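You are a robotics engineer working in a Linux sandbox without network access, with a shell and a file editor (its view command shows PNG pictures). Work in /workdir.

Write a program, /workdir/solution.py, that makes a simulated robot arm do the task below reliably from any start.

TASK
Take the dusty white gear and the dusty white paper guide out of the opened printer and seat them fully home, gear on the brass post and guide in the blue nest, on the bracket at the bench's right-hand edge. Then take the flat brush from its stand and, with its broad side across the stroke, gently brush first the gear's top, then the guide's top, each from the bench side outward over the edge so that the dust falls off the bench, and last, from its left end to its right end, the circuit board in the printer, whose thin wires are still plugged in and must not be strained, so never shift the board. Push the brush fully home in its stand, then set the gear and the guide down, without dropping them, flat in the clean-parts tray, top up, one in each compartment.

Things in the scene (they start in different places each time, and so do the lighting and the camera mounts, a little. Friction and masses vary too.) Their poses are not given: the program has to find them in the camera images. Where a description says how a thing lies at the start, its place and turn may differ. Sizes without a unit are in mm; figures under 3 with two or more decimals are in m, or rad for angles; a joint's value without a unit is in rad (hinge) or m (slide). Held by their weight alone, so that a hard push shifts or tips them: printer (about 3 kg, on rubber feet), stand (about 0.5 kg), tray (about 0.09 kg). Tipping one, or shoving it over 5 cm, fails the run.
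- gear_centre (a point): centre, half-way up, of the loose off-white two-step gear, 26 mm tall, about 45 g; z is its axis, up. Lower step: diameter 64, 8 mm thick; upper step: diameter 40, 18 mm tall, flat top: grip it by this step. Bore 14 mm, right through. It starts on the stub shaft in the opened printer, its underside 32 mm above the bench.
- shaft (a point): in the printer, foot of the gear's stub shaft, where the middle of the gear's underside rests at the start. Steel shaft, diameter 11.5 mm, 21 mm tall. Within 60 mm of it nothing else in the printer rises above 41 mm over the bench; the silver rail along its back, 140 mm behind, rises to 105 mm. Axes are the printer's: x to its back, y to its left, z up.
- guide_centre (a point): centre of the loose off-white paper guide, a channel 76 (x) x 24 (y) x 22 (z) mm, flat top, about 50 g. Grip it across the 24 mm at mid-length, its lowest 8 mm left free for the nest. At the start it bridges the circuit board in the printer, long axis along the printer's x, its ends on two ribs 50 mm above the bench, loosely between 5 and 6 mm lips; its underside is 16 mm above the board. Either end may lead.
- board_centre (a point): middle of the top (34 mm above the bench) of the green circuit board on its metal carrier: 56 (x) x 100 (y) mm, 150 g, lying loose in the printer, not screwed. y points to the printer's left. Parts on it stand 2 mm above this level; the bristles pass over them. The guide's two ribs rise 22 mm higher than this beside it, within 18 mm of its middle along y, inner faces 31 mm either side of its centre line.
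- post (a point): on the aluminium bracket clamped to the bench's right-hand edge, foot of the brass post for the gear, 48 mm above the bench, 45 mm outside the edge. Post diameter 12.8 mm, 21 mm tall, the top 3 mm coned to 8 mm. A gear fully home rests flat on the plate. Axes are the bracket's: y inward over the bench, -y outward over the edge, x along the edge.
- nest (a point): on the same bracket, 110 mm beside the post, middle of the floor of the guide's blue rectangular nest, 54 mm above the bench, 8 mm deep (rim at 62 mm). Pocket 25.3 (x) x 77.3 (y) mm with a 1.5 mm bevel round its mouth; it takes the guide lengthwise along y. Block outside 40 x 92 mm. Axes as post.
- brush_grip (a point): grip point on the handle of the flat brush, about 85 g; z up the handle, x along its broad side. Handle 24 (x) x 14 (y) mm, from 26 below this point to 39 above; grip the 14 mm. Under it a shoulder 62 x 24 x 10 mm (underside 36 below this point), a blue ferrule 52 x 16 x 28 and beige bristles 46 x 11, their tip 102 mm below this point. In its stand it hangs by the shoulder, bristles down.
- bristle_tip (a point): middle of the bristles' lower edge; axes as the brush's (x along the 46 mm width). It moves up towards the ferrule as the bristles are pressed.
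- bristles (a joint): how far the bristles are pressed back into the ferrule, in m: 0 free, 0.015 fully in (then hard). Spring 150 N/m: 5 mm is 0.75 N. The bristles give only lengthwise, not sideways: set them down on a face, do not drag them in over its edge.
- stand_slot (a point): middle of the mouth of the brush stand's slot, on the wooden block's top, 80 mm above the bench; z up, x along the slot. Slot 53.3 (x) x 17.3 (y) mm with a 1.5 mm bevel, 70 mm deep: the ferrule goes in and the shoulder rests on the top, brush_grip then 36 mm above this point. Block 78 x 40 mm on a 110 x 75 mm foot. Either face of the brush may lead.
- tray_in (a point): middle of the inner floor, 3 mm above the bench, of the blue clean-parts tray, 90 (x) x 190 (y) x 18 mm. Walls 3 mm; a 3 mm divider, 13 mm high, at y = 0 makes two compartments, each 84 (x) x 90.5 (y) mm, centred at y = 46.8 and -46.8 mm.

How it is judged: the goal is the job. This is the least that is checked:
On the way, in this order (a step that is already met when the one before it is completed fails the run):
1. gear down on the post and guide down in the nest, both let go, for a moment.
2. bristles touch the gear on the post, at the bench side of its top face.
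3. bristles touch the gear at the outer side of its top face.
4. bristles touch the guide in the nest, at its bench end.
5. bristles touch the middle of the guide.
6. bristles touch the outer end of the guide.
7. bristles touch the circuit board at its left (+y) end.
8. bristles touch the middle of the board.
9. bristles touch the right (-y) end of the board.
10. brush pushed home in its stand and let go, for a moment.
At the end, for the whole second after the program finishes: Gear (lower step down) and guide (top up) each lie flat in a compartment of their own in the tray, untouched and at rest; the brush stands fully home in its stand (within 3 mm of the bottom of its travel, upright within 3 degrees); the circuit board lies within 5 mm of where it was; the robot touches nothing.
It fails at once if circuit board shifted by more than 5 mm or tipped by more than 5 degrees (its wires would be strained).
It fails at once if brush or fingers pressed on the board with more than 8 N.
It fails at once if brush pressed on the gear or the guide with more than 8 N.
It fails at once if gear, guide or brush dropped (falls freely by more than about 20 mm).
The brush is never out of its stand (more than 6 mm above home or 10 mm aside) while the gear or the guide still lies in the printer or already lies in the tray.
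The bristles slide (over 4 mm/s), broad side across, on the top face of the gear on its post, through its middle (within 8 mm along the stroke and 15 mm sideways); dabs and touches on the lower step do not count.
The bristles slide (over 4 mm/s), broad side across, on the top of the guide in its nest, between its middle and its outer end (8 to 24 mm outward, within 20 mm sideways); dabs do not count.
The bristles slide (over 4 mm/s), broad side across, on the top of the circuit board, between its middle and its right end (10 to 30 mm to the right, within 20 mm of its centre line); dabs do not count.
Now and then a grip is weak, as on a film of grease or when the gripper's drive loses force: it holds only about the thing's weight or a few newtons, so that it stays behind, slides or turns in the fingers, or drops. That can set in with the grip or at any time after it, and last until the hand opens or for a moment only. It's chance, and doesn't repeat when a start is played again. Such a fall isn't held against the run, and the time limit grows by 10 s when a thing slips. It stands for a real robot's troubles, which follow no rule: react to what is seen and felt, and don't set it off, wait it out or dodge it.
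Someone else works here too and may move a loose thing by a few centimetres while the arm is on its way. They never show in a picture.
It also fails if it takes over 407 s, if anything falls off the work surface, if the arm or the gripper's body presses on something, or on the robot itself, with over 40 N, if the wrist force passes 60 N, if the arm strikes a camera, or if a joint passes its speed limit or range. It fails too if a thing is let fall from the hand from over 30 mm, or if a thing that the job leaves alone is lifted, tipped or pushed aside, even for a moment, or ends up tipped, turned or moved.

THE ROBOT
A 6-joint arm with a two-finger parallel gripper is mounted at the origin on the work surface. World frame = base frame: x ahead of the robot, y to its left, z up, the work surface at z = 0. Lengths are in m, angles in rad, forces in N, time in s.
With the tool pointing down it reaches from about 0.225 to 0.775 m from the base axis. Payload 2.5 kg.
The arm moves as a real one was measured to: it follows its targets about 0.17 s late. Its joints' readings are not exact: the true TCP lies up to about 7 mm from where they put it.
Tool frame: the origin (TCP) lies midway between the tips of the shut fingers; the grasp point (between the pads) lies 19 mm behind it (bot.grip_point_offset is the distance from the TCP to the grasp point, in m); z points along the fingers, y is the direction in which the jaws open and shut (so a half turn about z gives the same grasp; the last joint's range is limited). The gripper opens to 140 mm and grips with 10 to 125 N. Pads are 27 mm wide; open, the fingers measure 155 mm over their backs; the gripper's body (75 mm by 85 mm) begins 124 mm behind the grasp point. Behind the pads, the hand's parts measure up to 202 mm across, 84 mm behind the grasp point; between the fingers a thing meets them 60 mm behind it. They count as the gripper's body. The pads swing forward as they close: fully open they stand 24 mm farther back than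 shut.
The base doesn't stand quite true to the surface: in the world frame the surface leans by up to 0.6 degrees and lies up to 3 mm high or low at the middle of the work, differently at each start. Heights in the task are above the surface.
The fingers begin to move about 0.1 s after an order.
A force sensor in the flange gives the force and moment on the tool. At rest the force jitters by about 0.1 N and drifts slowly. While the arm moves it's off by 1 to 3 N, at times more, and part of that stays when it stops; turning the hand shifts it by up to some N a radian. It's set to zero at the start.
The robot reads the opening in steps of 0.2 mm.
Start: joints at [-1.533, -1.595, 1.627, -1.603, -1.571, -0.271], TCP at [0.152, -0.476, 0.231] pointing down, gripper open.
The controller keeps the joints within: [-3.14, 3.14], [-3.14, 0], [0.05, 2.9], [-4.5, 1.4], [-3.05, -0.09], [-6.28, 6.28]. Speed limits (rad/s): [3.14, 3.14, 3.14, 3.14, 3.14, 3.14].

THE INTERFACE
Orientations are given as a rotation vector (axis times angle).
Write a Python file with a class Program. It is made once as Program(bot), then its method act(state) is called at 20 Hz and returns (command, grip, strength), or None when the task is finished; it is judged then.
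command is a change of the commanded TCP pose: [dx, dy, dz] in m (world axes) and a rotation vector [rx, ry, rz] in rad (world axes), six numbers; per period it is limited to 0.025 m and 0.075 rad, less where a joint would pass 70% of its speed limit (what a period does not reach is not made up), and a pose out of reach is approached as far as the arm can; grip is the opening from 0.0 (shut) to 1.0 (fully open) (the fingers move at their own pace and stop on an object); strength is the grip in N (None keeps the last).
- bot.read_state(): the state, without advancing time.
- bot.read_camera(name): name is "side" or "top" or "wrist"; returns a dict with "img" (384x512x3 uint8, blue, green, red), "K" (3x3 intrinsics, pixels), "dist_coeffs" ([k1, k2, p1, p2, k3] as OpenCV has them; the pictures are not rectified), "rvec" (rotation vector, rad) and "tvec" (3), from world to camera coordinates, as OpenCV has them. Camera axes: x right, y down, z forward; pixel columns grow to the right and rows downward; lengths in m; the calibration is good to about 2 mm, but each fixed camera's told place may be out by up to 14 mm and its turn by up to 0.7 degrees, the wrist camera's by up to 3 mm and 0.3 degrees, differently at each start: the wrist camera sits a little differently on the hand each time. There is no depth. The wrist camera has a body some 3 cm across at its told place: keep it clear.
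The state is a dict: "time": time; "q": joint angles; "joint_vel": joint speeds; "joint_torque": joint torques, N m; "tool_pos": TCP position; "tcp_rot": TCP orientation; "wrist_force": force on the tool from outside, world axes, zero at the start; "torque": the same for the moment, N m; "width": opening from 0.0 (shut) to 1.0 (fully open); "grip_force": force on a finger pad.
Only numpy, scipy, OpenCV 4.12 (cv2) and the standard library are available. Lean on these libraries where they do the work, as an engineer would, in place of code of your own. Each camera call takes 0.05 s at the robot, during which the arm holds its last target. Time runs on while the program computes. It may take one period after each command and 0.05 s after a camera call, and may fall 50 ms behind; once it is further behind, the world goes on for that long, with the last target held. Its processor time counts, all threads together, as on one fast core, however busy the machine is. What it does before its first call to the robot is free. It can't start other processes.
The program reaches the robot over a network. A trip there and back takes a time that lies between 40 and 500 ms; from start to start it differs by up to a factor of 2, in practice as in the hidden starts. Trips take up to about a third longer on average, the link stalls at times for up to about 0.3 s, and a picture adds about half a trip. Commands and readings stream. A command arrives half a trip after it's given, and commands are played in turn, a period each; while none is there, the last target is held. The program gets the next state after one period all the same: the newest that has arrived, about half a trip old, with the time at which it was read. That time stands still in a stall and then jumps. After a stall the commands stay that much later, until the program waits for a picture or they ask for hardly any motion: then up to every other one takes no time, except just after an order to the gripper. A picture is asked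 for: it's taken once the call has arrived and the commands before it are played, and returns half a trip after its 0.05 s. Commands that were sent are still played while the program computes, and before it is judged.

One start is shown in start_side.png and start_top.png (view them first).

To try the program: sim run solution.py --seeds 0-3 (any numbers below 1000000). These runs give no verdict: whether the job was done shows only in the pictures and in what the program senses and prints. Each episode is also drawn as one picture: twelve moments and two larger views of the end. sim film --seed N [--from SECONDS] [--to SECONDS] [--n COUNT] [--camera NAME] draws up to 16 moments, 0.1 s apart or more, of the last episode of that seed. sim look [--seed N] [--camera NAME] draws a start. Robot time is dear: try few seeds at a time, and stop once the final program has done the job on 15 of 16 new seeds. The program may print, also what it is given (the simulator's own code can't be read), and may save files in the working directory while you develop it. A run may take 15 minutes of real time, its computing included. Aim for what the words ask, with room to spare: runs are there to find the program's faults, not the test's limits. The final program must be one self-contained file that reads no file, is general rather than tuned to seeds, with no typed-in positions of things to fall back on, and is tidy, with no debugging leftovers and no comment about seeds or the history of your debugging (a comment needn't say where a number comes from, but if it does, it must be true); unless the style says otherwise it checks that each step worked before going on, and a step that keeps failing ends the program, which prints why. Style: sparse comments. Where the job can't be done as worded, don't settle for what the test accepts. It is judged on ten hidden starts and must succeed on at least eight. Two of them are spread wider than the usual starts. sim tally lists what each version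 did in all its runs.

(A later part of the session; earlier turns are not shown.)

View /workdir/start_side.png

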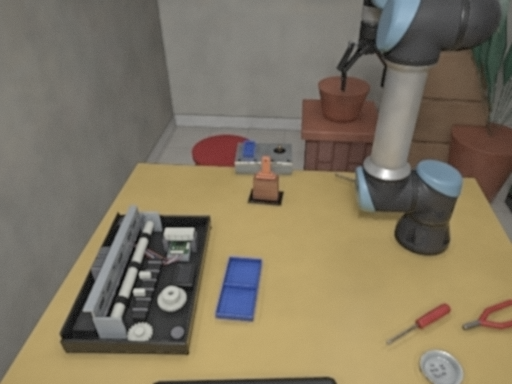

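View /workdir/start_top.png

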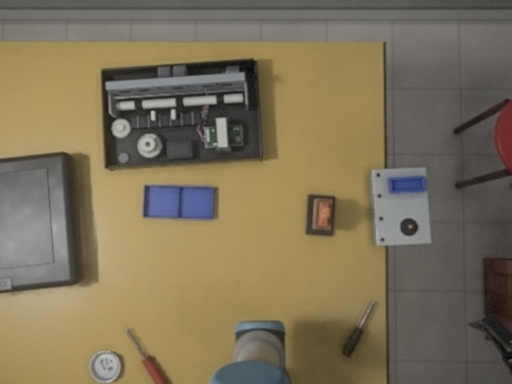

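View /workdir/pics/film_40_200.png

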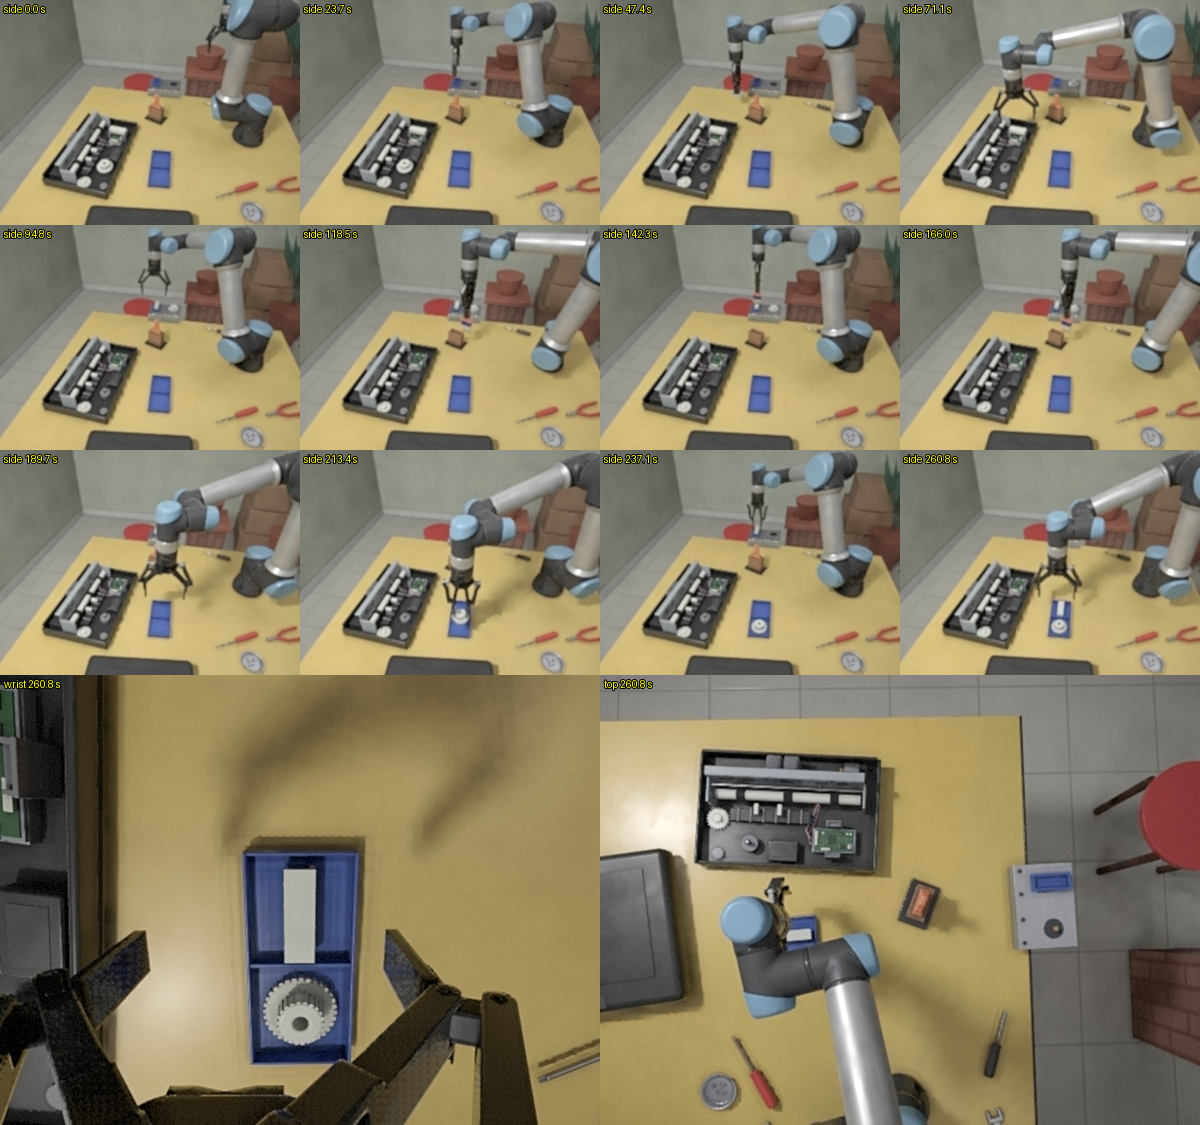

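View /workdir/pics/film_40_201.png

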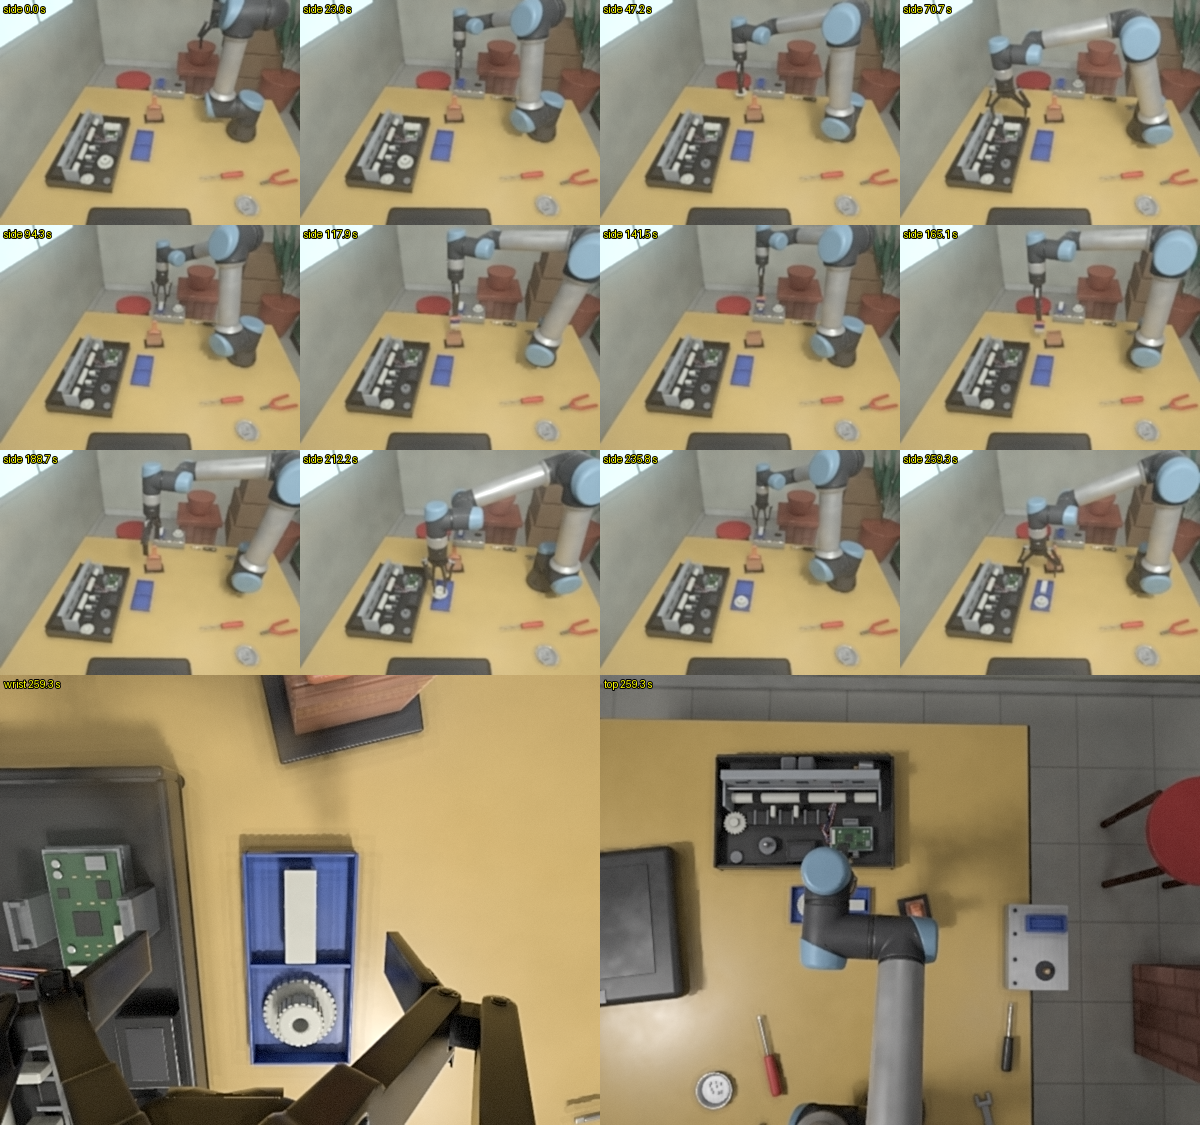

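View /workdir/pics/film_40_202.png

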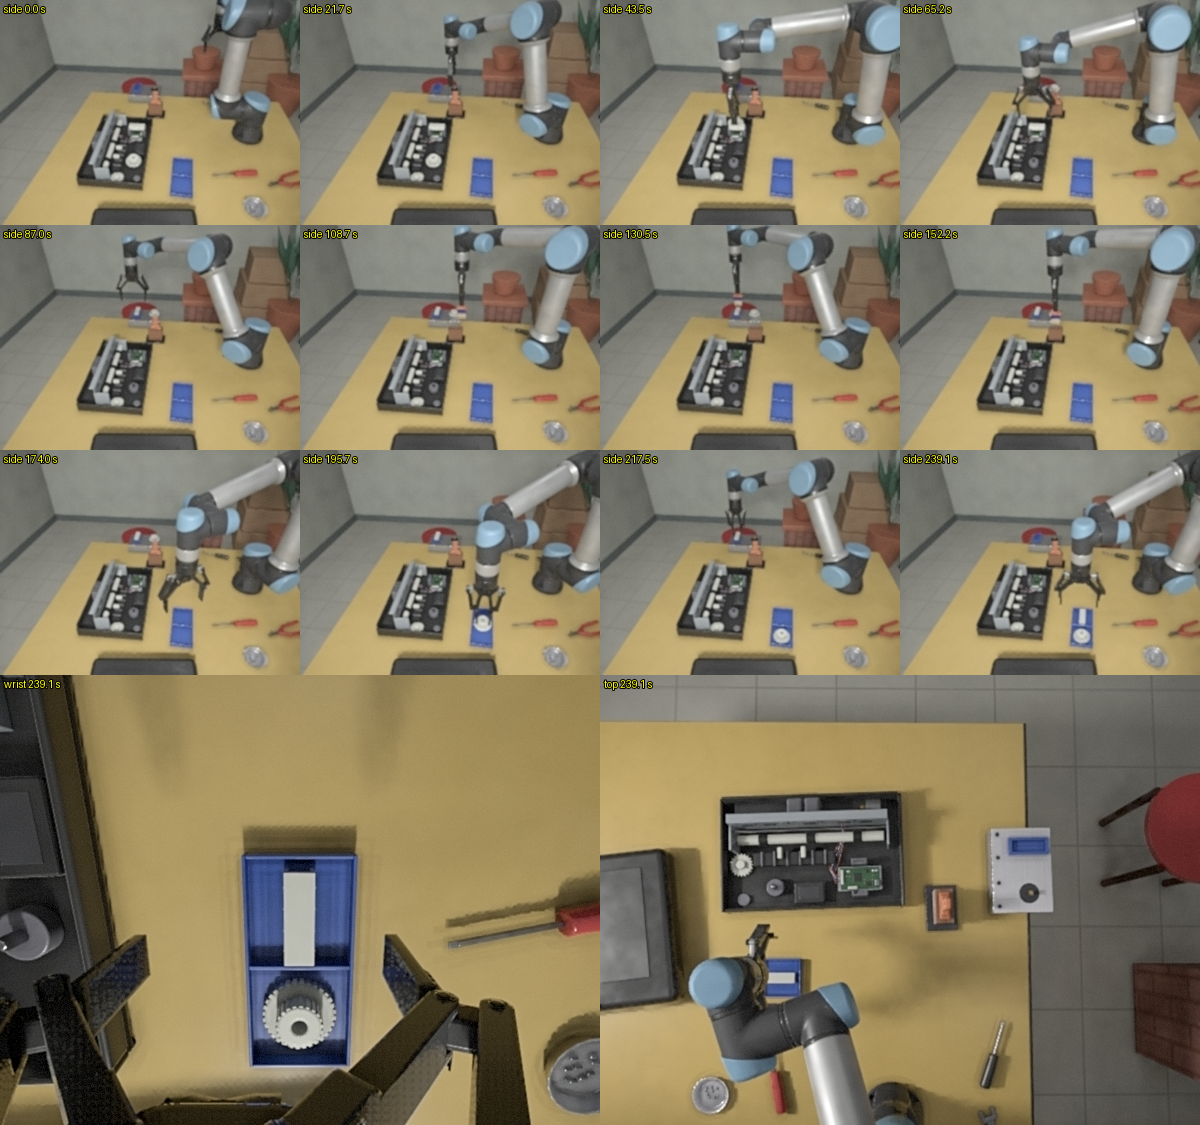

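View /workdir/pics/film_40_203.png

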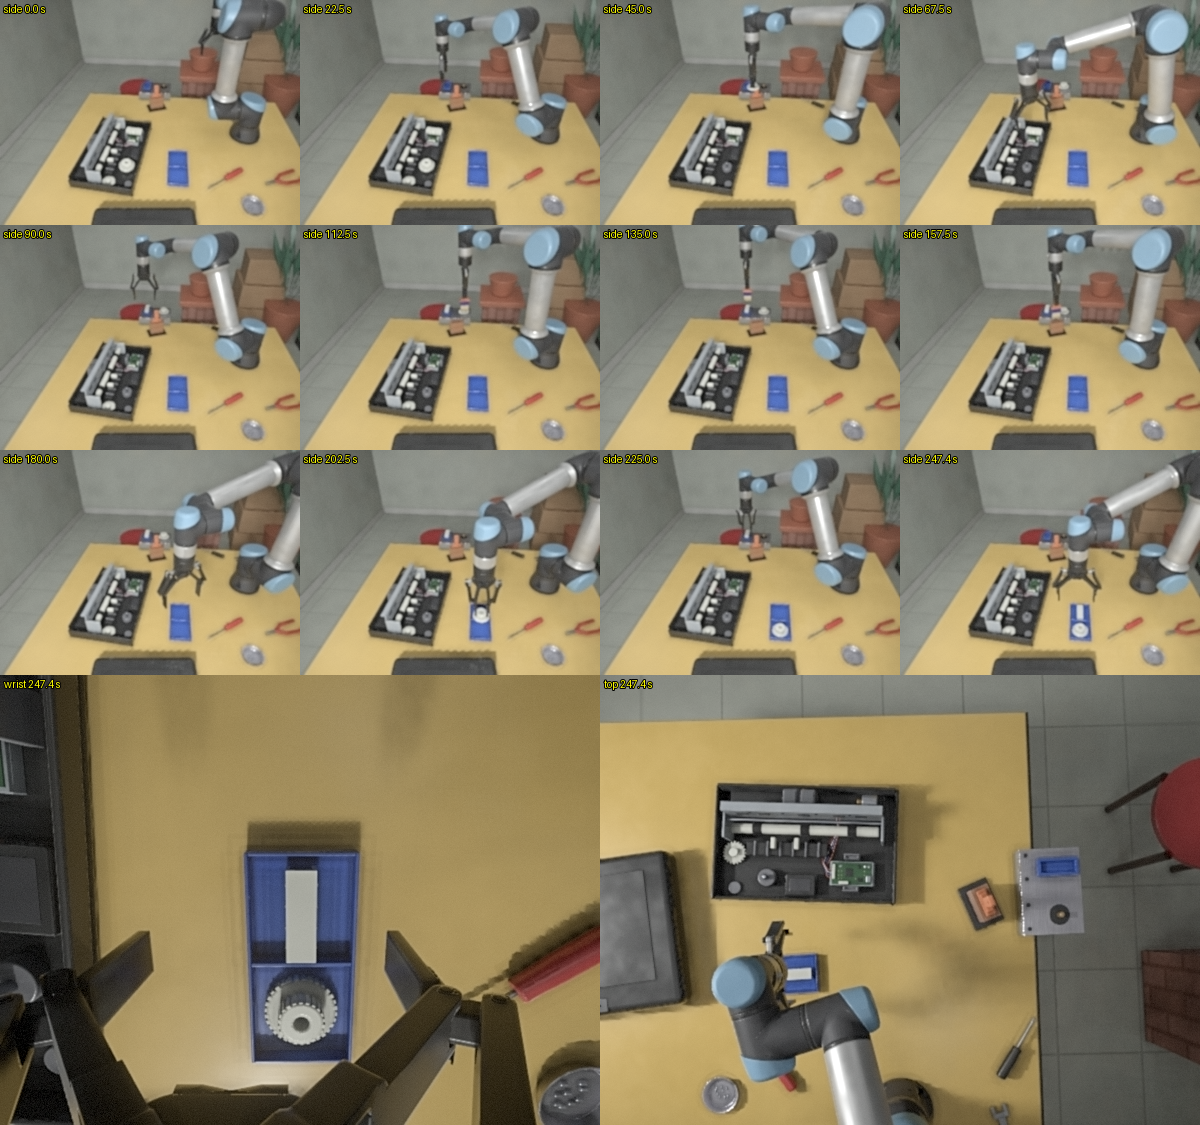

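```bash
cd /workdir && sim run solution.py --seeds 204-207 2>&1 | tail -60
```

```text
seed 204: ran (308.54 s, 3.75 s of it while the program computed)
  peaks (forces smoothed over 0.04 s; joint_speed as a share of its limit): {'wrist_N': 20.43, 'joint_speed': 0.52}
  printed:
    97 s, mount_part: the guide is not fully home
    weak grip on the gear: gripping again
    Done.
seed 205: ran (242.05 s, 3.72 s of it while the program computed)
  peaks (forces smoothed over 0.04 s; joint_speed as a share of its limit): {'wrist_N': 19.53, 'joint_speed': 0.64}; upsets: ['tray was moved 21 mm at 28.7 s']
  printed:
    weak grip on the brush: gripping again
    Done.
seed 206: ran (251.13 s, 3.29 s of it while the program computed)
  peaks (forces smoothed over 0.04 s; joint_speed as a share of its limit): {'wrist_N': 22.2, 'joint_speed': 0.56}; upsets: ['tray was moved 22 mm at 15.9 s']
  printed:
    Done.
seed 207: ran (240.18 s, 3.64 s of it while the program computed)
  peaks (forces smoothed over 0.04 s; joint_speed as a share of its limit): {'wrist_N': 21.35, 'joint_speed': 0.57}; upsets: ['tray was moved 16 mm at 6.0 s']
  printed:
    weak grip on the gear: gripping again
    Done.
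seed 204 drawn, picture: /workdir/pics/film_44_204.png
seed 205 drawn, picture: /workdir/pics/film_44_205.png
seed 206 drawn, picture: /workdir/pics/film_44_206.png
seed 207 drawn, picture: /workdir/pics/film_44_207.png
4 run
```

View /workdir/pics/film_44_204.png

```bash
cd /workdir && sim film --seed 204 --from 82 --to 135 --n 16 --camera wrist
```

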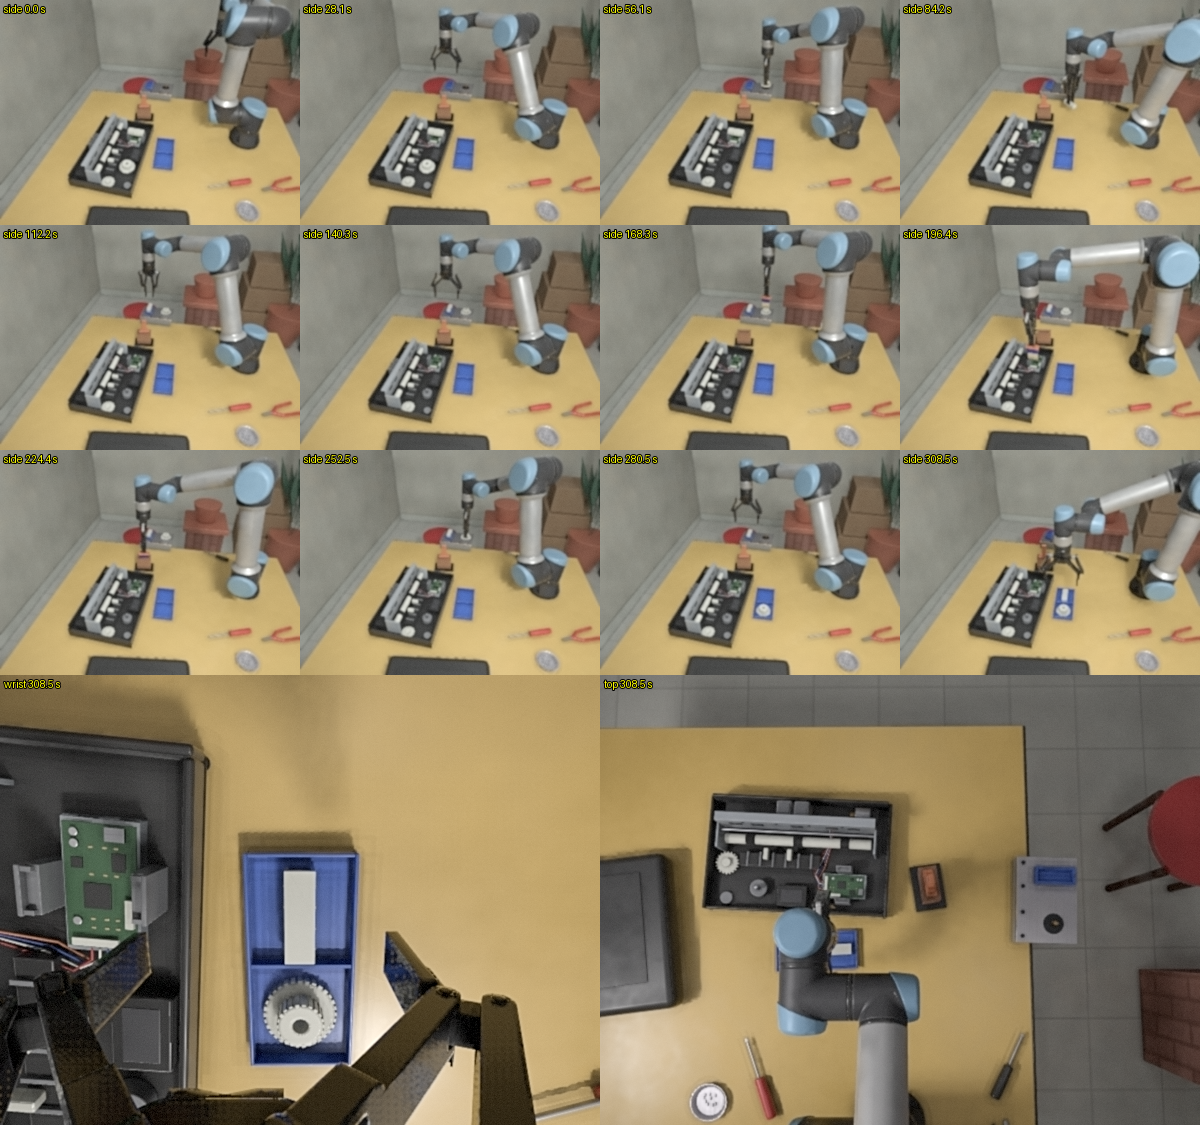

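```text
picture: /workdir/pics/part_3_204.png
```

View /workdir/pics/part_3_204.png

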